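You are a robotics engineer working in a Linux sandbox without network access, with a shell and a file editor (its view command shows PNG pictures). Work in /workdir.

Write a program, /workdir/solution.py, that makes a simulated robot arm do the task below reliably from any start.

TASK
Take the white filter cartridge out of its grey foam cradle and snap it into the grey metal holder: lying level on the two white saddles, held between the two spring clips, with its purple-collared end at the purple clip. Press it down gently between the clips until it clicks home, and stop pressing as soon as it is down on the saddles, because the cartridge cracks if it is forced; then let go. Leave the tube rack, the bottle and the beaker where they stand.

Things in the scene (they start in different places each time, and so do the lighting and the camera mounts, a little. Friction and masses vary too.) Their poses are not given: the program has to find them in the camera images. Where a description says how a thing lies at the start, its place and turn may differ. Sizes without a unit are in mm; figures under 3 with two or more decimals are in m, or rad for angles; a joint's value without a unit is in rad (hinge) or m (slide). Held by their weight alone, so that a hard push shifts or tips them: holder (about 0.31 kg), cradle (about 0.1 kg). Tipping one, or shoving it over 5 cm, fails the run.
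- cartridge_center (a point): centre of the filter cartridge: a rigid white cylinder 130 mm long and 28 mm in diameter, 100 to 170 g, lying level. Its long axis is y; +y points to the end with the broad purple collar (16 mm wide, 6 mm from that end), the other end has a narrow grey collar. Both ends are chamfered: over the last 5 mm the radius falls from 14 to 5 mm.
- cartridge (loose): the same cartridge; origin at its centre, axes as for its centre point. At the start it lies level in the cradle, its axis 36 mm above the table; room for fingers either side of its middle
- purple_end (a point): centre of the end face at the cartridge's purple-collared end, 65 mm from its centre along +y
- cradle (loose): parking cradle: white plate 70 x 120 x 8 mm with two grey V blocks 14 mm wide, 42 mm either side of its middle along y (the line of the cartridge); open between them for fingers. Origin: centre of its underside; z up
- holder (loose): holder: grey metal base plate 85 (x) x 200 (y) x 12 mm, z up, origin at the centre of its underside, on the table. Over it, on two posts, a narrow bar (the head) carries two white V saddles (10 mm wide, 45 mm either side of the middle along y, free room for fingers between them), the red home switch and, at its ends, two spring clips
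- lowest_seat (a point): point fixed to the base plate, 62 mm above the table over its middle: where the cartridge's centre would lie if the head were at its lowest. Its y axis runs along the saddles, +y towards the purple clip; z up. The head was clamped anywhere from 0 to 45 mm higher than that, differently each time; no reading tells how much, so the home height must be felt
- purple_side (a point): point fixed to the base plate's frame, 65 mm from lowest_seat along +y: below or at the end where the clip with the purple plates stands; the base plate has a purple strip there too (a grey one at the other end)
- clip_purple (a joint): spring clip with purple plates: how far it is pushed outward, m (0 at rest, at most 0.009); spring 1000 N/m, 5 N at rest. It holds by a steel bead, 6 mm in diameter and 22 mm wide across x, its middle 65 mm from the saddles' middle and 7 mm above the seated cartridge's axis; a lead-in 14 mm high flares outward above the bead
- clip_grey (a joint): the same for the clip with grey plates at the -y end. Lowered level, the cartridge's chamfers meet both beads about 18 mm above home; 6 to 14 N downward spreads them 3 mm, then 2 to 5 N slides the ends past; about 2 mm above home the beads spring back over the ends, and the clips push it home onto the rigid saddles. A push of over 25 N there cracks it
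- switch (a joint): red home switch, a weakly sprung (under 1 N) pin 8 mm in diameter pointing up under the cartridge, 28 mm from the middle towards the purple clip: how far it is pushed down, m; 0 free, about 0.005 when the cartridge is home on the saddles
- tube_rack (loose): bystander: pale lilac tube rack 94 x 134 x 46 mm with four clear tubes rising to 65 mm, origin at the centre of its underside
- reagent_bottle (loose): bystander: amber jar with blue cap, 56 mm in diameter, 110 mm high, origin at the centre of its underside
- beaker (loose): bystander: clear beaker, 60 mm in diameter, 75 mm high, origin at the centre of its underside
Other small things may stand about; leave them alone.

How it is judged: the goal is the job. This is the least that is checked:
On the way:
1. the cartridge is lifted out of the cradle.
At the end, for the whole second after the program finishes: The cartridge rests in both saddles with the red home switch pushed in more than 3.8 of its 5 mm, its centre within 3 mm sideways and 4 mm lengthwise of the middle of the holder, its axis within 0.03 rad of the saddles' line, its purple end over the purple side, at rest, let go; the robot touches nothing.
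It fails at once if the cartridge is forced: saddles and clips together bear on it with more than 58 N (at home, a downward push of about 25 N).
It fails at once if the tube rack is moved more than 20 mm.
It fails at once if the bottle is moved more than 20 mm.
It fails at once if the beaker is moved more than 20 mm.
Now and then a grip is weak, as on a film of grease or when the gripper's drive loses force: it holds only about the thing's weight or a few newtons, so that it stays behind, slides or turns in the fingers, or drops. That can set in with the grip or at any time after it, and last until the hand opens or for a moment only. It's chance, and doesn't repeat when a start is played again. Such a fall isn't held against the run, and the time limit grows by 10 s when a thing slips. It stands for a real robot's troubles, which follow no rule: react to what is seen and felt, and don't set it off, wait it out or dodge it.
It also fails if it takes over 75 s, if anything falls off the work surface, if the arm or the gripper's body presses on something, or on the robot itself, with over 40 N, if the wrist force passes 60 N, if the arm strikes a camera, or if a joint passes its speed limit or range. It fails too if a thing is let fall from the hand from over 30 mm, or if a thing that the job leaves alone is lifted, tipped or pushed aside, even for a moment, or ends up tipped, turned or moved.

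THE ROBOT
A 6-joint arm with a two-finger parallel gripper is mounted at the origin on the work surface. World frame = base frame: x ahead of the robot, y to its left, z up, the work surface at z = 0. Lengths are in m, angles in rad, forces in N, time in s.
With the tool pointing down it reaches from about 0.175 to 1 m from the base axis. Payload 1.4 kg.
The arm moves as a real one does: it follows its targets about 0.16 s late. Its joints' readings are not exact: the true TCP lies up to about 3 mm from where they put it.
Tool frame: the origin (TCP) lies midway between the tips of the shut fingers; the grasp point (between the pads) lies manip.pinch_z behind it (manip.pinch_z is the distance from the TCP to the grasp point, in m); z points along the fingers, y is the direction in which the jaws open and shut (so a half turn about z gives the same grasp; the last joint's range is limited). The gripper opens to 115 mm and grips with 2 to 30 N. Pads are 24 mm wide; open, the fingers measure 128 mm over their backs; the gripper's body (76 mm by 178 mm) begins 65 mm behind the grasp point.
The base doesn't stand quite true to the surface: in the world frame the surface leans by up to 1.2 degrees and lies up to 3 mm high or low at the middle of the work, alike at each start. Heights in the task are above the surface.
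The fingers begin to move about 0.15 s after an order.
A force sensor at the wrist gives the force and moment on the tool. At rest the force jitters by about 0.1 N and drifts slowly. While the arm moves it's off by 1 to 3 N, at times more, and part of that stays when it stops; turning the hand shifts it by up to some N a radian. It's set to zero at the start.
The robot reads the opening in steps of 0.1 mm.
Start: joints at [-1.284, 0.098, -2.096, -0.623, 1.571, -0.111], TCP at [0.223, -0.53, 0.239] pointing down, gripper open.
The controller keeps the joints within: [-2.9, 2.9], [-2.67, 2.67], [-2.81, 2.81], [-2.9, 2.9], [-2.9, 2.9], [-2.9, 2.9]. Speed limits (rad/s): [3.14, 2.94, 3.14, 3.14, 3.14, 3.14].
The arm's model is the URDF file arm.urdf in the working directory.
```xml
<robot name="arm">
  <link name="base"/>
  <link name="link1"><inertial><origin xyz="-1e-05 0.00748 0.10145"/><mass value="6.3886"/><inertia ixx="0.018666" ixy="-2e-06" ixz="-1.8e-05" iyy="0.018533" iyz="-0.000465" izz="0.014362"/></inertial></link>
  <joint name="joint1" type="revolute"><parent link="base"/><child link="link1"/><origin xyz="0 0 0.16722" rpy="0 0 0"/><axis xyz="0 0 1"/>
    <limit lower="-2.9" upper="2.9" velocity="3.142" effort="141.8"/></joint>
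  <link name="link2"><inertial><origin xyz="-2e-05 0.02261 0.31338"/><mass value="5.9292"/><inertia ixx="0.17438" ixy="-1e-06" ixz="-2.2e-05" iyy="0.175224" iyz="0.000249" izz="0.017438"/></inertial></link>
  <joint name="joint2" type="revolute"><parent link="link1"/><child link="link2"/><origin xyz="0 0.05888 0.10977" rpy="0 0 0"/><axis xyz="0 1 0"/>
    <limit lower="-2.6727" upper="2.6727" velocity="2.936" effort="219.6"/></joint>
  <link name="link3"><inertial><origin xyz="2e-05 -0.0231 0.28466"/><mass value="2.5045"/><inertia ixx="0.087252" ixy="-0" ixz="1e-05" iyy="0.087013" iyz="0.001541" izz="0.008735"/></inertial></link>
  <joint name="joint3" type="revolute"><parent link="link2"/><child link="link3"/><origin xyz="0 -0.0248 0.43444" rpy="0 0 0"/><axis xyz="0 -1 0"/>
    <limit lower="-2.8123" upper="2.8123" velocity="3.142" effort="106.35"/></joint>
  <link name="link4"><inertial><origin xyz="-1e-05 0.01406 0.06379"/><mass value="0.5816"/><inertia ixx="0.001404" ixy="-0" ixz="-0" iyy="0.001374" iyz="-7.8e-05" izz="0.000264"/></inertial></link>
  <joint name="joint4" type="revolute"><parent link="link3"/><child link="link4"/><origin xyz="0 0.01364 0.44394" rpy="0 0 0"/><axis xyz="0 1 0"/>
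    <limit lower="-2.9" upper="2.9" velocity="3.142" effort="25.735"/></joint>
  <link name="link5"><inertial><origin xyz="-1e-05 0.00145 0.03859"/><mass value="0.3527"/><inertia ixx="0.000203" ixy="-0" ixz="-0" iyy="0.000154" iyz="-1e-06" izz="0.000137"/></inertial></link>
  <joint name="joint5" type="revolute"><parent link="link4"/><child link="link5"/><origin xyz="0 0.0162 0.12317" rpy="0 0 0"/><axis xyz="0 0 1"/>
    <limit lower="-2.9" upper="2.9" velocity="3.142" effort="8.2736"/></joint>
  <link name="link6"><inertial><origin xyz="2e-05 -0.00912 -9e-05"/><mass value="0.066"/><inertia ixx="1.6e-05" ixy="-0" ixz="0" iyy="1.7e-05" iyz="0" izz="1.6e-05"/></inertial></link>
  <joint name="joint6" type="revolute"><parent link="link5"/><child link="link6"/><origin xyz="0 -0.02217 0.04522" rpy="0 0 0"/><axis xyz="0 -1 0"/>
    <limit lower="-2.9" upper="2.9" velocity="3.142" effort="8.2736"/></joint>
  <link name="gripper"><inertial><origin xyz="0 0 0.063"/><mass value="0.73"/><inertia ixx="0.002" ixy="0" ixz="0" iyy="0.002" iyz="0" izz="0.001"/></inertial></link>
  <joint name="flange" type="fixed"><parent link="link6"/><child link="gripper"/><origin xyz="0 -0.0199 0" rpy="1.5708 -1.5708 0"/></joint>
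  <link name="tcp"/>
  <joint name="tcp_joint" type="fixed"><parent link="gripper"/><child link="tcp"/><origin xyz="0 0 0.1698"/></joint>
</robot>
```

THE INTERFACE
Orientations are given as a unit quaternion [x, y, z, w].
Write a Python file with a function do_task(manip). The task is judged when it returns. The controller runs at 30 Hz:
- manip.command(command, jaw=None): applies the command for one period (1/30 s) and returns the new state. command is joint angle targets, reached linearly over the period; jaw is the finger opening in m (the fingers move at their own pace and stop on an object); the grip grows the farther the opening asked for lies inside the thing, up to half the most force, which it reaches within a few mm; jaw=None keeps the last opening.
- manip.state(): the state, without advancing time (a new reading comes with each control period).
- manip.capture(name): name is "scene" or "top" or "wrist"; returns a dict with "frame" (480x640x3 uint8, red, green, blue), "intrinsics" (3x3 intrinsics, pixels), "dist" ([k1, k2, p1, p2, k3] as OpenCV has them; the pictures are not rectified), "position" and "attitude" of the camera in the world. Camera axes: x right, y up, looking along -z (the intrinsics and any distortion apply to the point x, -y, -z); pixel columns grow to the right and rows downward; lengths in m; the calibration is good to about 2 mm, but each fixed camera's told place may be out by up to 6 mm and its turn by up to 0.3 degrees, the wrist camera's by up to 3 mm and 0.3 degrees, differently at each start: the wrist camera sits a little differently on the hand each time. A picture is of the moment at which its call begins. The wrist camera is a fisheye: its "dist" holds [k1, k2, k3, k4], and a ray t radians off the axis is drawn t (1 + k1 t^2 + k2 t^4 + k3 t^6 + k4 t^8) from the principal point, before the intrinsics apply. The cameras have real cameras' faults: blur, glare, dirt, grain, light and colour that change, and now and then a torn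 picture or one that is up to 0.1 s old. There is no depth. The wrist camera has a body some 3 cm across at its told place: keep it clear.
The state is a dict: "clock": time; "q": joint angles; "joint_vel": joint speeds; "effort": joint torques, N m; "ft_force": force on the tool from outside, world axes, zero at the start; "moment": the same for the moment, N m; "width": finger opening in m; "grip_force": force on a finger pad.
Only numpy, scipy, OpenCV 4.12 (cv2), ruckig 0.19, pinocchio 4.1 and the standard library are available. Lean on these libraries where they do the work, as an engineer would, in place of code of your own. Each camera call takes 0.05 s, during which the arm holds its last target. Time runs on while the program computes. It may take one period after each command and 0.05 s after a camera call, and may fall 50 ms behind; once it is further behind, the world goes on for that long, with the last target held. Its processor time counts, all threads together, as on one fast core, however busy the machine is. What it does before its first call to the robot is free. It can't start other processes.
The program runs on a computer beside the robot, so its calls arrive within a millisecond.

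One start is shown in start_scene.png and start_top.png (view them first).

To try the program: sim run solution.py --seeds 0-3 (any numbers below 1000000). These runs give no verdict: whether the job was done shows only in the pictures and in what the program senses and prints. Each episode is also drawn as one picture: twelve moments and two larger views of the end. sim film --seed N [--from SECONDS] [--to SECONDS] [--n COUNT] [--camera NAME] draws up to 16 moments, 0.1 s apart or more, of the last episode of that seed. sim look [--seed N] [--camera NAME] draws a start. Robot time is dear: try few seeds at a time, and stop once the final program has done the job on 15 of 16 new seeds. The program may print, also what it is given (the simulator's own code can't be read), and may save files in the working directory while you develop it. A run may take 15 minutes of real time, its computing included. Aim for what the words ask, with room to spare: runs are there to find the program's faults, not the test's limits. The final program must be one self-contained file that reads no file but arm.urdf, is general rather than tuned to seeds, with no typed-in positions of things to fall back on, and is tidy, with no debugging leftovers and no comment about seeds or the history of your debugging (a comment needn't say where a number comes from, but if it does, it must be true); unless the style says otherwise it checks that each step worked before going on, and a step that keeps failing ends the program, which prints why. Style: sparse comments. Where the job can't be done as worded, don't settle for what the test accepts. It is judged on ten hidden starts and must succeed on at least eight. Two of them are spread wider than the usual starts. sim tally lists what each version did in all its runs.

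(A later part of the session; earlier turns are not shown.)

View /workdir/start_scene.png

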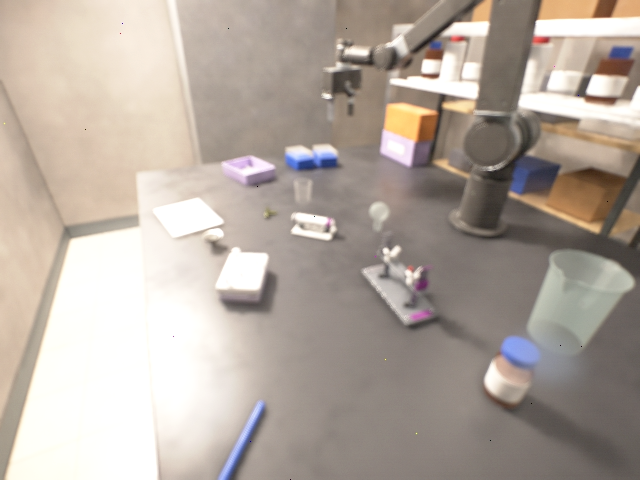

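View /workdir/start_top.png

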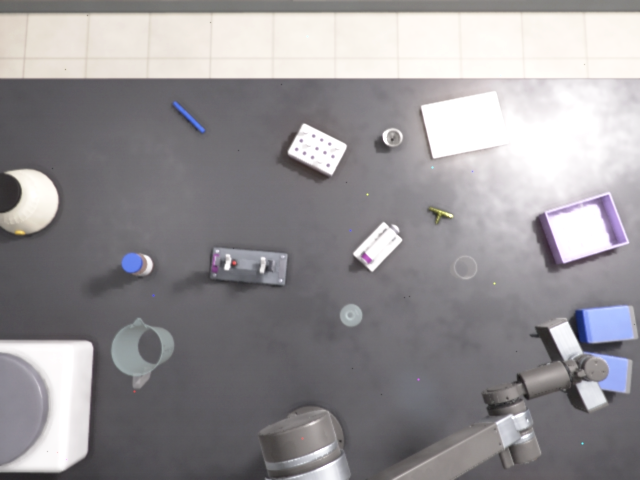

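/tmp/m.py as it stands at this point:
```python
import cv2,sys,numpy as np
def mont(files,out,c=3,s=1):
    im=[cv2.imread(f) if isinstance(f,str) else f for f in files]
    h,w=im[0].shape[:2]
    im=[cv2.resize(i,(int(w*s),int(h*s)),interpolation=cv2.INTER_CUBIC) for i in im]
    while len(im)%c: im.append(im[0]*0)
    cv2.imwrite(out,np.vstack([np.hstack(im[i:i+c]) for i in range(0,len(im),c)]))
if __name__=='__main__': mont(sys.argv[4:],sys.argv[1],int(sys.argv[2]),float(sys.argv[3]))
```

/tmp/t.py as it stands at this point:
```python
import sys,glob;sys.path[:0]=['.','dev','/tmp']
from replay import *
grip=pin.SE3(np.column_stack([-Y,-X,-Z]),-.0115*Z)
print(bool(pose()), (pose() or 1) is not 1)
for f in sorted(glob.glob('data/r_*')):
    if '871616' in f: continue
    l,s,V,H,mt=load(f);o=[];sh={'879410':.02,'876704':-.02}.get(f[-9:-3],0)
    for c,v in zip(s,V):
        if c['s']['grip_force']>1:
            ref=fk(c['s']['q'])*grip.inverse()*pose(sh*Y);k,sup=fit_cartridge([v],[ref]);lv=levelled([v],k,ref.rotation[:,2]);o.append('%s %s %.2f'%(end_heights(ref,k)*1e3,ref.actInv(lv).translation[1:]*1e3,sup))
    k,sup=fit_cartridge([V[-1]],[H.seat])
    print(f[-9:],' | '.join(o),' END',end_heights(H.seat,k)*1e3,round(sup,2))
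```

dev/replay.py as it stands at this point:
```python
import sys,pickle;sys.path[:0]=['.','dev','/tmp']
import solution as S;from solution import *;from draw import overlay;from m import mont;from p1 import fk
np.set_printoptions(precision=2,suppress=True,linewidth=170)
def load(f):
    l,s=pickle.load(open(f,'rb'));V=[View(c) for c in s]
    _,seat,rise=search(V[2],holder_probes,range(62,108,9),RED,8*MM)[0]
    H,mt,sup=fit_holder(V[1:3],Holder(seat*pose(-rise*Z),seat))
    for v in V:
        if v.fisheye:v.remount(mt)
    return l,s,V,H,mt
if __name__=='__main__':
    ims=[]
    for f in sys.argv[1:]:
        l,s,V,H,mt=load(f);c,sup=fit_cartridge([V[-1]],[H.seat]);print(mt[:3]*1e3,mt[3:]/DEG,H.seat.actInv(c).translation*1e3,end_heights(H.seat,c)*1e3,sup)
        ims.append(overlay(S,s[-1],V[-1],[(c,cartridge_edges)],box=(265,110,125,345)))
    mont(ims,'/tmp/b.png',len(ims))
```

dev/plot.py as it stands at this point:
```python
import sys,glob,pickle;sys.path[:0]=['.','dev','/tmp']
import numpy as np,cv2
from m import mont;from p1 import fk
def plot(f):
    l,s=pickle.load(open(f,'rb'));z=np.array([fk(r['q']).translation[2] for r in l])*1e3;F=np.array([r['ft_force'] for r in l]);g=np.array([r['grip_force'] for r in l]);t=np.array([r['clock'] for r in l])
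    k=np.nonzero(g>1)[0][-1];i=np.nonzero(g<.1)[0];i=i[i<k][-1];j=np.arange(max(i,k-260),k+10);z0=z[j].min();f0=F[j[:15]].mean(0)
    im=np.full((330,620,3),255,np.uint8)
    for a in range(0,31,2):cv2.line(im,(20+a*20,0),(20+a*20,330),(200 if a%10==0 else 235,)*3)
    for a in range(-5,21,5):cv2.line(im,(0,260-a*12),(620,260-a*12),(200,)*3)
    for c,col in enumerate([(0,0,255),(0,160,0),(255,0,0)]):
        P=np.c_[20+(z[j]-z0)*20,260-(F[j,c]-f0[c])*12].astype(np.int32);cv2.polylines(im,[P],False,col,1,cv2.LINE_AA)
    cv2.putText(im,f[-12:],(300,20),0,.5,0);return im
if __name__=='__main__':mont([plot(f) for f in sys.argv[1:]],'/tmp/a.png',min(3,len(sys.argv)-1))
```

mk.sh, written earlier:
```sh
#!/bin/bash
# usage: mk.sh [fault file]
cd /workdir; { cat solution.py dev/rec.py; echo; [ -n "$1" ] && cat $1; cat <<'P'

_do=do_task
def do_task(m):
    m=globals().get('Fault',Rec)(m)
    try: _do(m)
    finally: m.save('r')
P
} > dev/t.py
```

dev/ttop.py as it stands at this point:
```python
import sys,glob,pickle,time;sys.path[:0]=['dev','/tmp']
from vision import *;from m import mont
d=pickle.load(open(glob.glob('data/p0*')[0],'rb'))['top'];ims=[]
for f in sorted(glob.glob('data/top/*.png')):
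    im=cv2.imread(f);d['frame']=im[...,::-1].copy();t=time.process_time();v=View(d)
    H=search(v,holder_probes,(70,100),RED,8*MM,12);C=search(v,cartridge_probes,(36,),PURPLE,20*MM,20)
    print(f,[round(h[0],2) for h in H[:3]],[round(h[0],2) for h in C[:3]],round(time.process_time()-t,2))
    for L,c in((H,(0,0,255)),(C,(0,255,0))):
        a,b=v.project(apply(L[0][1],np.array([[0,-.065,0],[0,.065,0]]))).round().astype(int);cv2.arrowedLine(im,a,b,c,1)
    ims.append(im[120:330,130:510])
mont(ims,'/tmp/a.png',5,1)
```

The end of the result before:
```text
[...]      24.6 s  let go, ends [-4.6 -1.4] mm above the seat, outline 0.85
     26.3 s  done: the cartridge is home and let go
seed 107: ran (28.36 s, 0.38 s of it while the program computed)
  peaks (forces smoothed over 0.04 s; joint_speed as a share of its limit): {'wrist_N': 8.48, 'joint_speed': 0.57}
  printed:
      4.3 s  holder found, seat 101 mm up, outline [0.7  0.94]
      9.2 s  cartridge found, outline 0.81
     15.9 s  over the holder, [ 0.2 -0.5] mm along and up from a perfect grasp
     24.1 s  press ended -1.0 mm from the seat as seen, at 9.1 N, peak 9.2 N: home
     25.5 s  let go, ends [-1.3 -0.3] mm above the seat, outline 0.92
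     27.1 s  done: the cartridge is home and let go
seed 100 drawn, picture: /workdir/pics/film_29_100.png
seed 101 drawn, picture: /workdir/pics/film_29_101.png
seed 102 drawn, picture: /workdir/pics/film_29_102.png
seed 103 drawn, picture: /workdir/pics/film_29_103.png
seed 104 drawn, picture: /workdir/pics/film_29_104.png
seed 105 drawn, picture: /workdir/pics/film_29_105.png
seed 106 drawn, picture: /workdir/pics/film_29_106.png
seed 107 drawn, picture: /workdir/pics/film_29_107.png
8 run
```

```bash
cd /workdir; cat > /tmp/ends.py <<'E'
import sys,cv2;sys.path.insert(0,'/tmp');from m import mont
ims=[]
for f in sys.argv[1:]:
    im=cv2.imread(f);w=im[675:,:600];t=im[675:,600:];import numpy as np
    k=np.hstack([cv2.resize(w[110:350,230:380],(281,450),interpolation=cv2.INTER_CUBIC),t[:,110:500]]);cv2.putText(k,f[-7:-4],(5,20),0,.7,(0,255,255),2);ims.append(k)
mont(ims,'/tmp/a.png',3)
E
python3 /tmp/ends.py pics/film_29_10*.png; dev/mk.sh; sim run dev/t.py --seeds 105,106
```

View /tmp/a.png

```text
seed 105: ran (29.86 s, 0.17 s of it while the program computed)
  peaks (forces smoothed over 0.04 s; joint_speed as a share of its limit): {'wrist_N': 8.46, 'joint_speed': 0.57}
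  printed:
      4.5 s  holder found, seat 73 mm up, outline [0.73 0.66]
      9.6 s  cartridge found, outline 0.62
     16.2 s  over the holder, [-0.   0.4] mm along and up from a perfect grasp
     25.4 s  press ended -4.0 mm from the seat as seen, at 9.3 N, peak 9.3 N: home
     26.9 s  let go, ends [-0.5 -3.4] mm above the seat, outline 0.87
     28.6 s  done: the cartridge is home and let go
    saved data/r_921923279.pk
seed 106: ran (27.87 s, 0.26 s of it while the program computed)
  peaks (forces smoothed over 0.04 s; joint_speed as a share of its limit): {'wrist_N': 8.82, 'joint_speed': 0.57}
  printed:
      3.9 s  holder found, seat 64 mm up, outline [0.56 0.95]
      8.5 s  cartridge found, outline 0.52
     14.5 s  over the holder, [-0.  -0.1] mm along and up from a perfect grasp
     23.4 s  press ended -1.7 mm from the seat as seen, at 9.3 N, peak 9.4 N: home
     24.8 s  let go, ends [-5.3 -1.6] mm above the seat, outline 0.85
     26.6 s  done: the cartridge is home and let go
    saved data/r_921922888.pk
seed 105 drawn, picture: /workdir/pics/film_31_105.png
seed 106 drawn, picture: /workdir/pics/film_31_106.png
2 run
```

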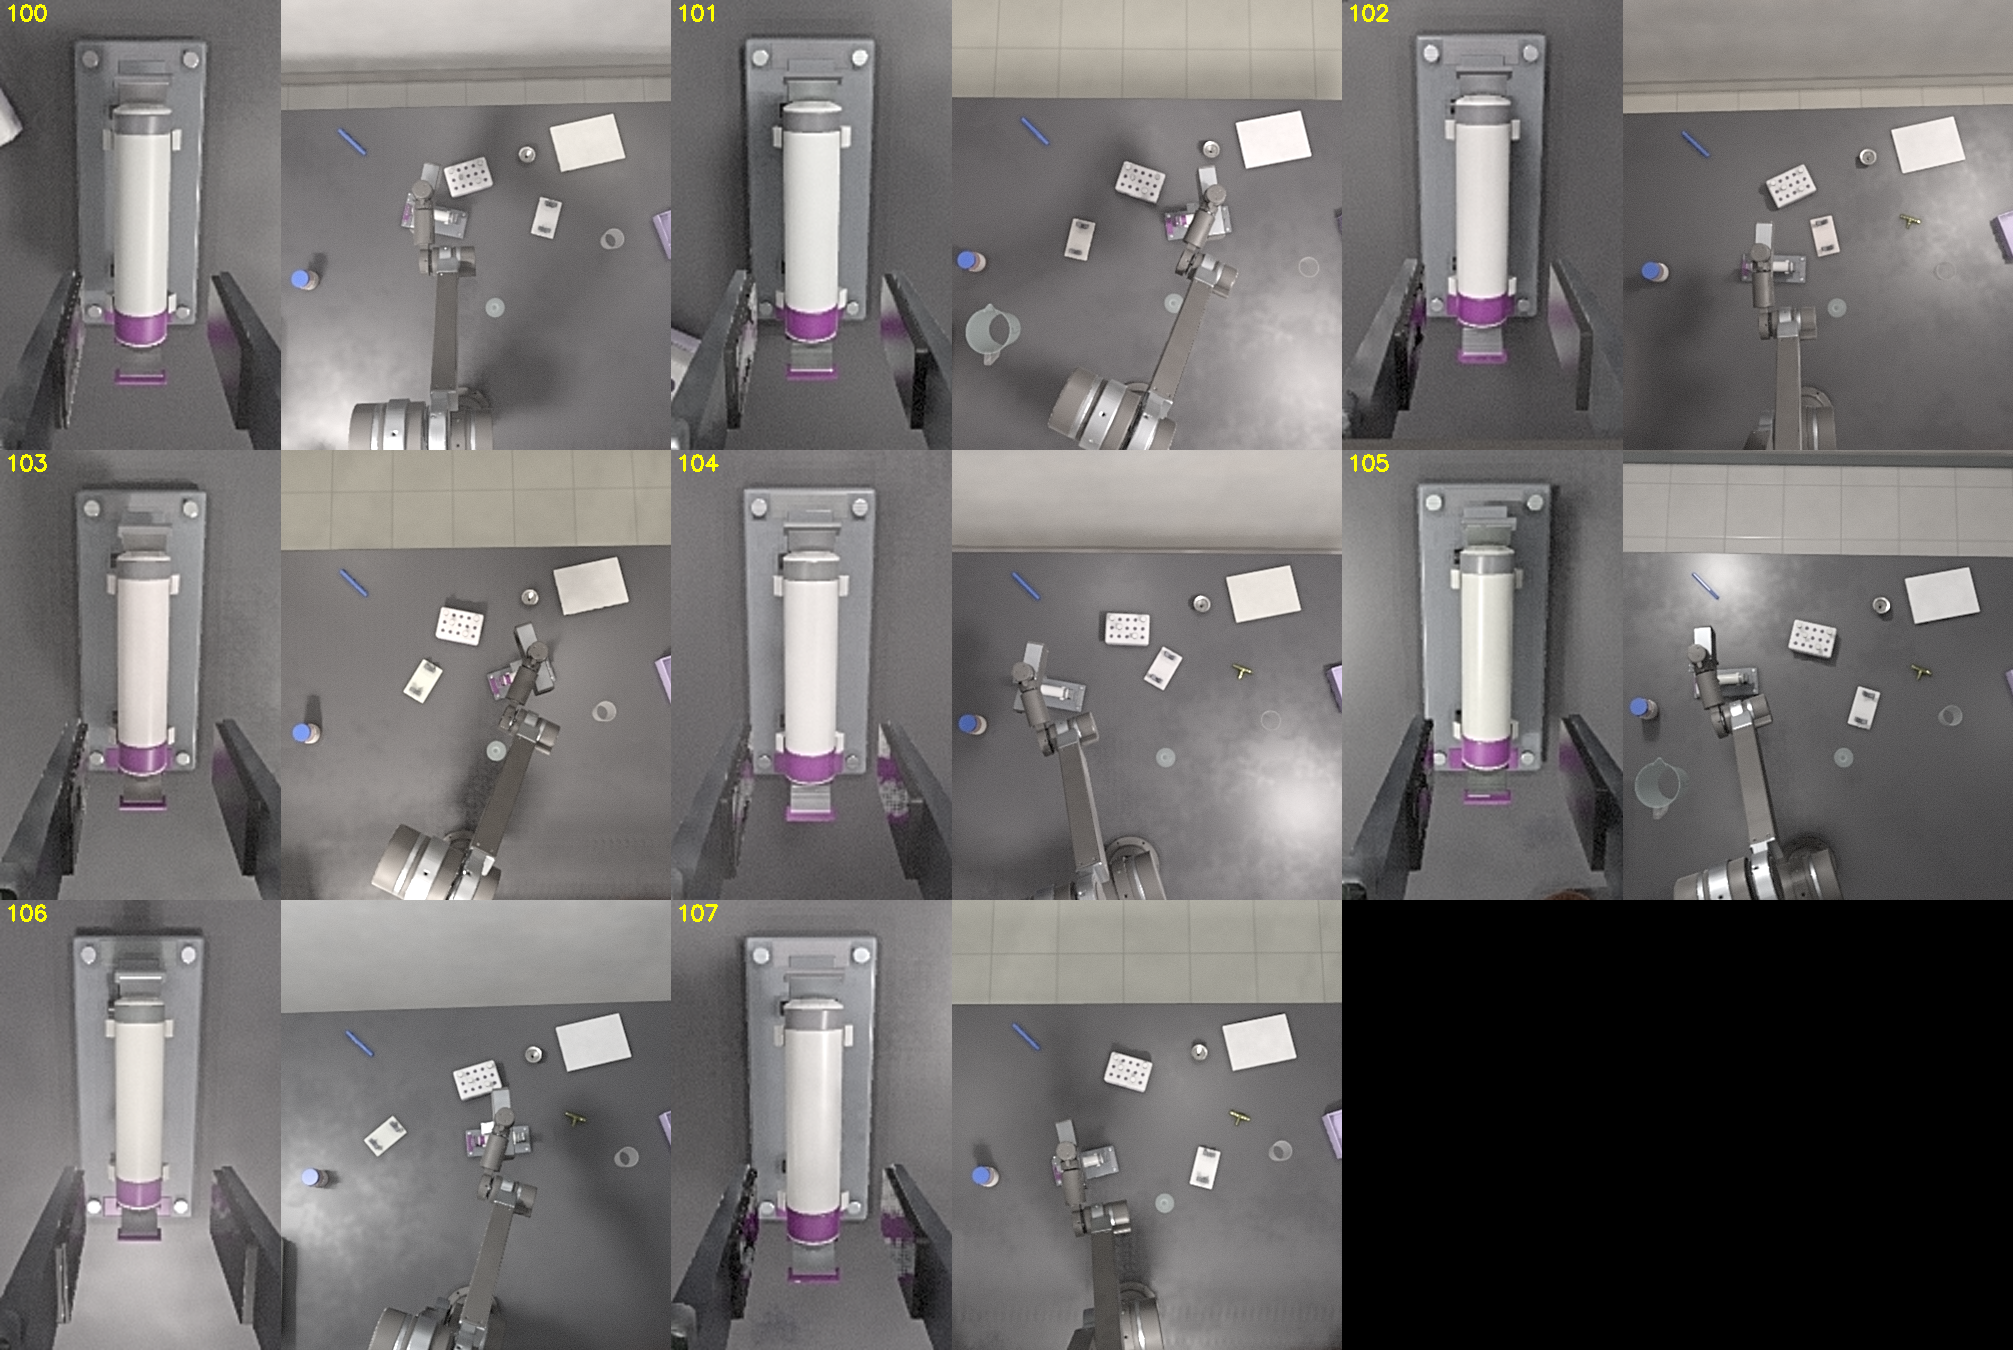

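```bash
cd /workdir; cat > /tmp/t.py <<'E'
import sys,glob;sys.path[:0]=['.','dev','/tmp']
from replay import *
l,s,V,H,mt=load('data/r_921923279.pk');print(mt[:3]*1e3,mt[3:]/DEG,H.base.translation*1e3)
a=[overlay(S,s[i],V[i],[(H.base,base_edges),(H.seat,head_edges)],box=b) for i,b in((1,(195,90,250,260)),(2,(195,60,250,260)))]
l,s,V,H,mt=load('data/r_921922888.pk')
c,sup=fit_cartridge(V[3:6],cartridge_candidates(V[4],[36])[:1]);print([fit_cartridge([v],[c])[1] for v in V[3:6]])
a+=[overlay(S,s[i],V[i],[(c,cartridge_edges)],box=(230,120,250,260)) for i in(3,5)]
mont(a,'/tmp/b.png',2)
E
python3 /tmp/t.py; python3 dev/plot.py data/r_921923279.pk data/r_921922888.pk
```

View /tmp/b.png

View /tmp/a.png

```text
[-1.5   1.84  0.17] [-0.   -0.01  0.  ] [546.11 262.13   4.94]
[np.float64(0.6), np.float64(0.7461538461538462), np.float64(0.8538461538461538)]
```

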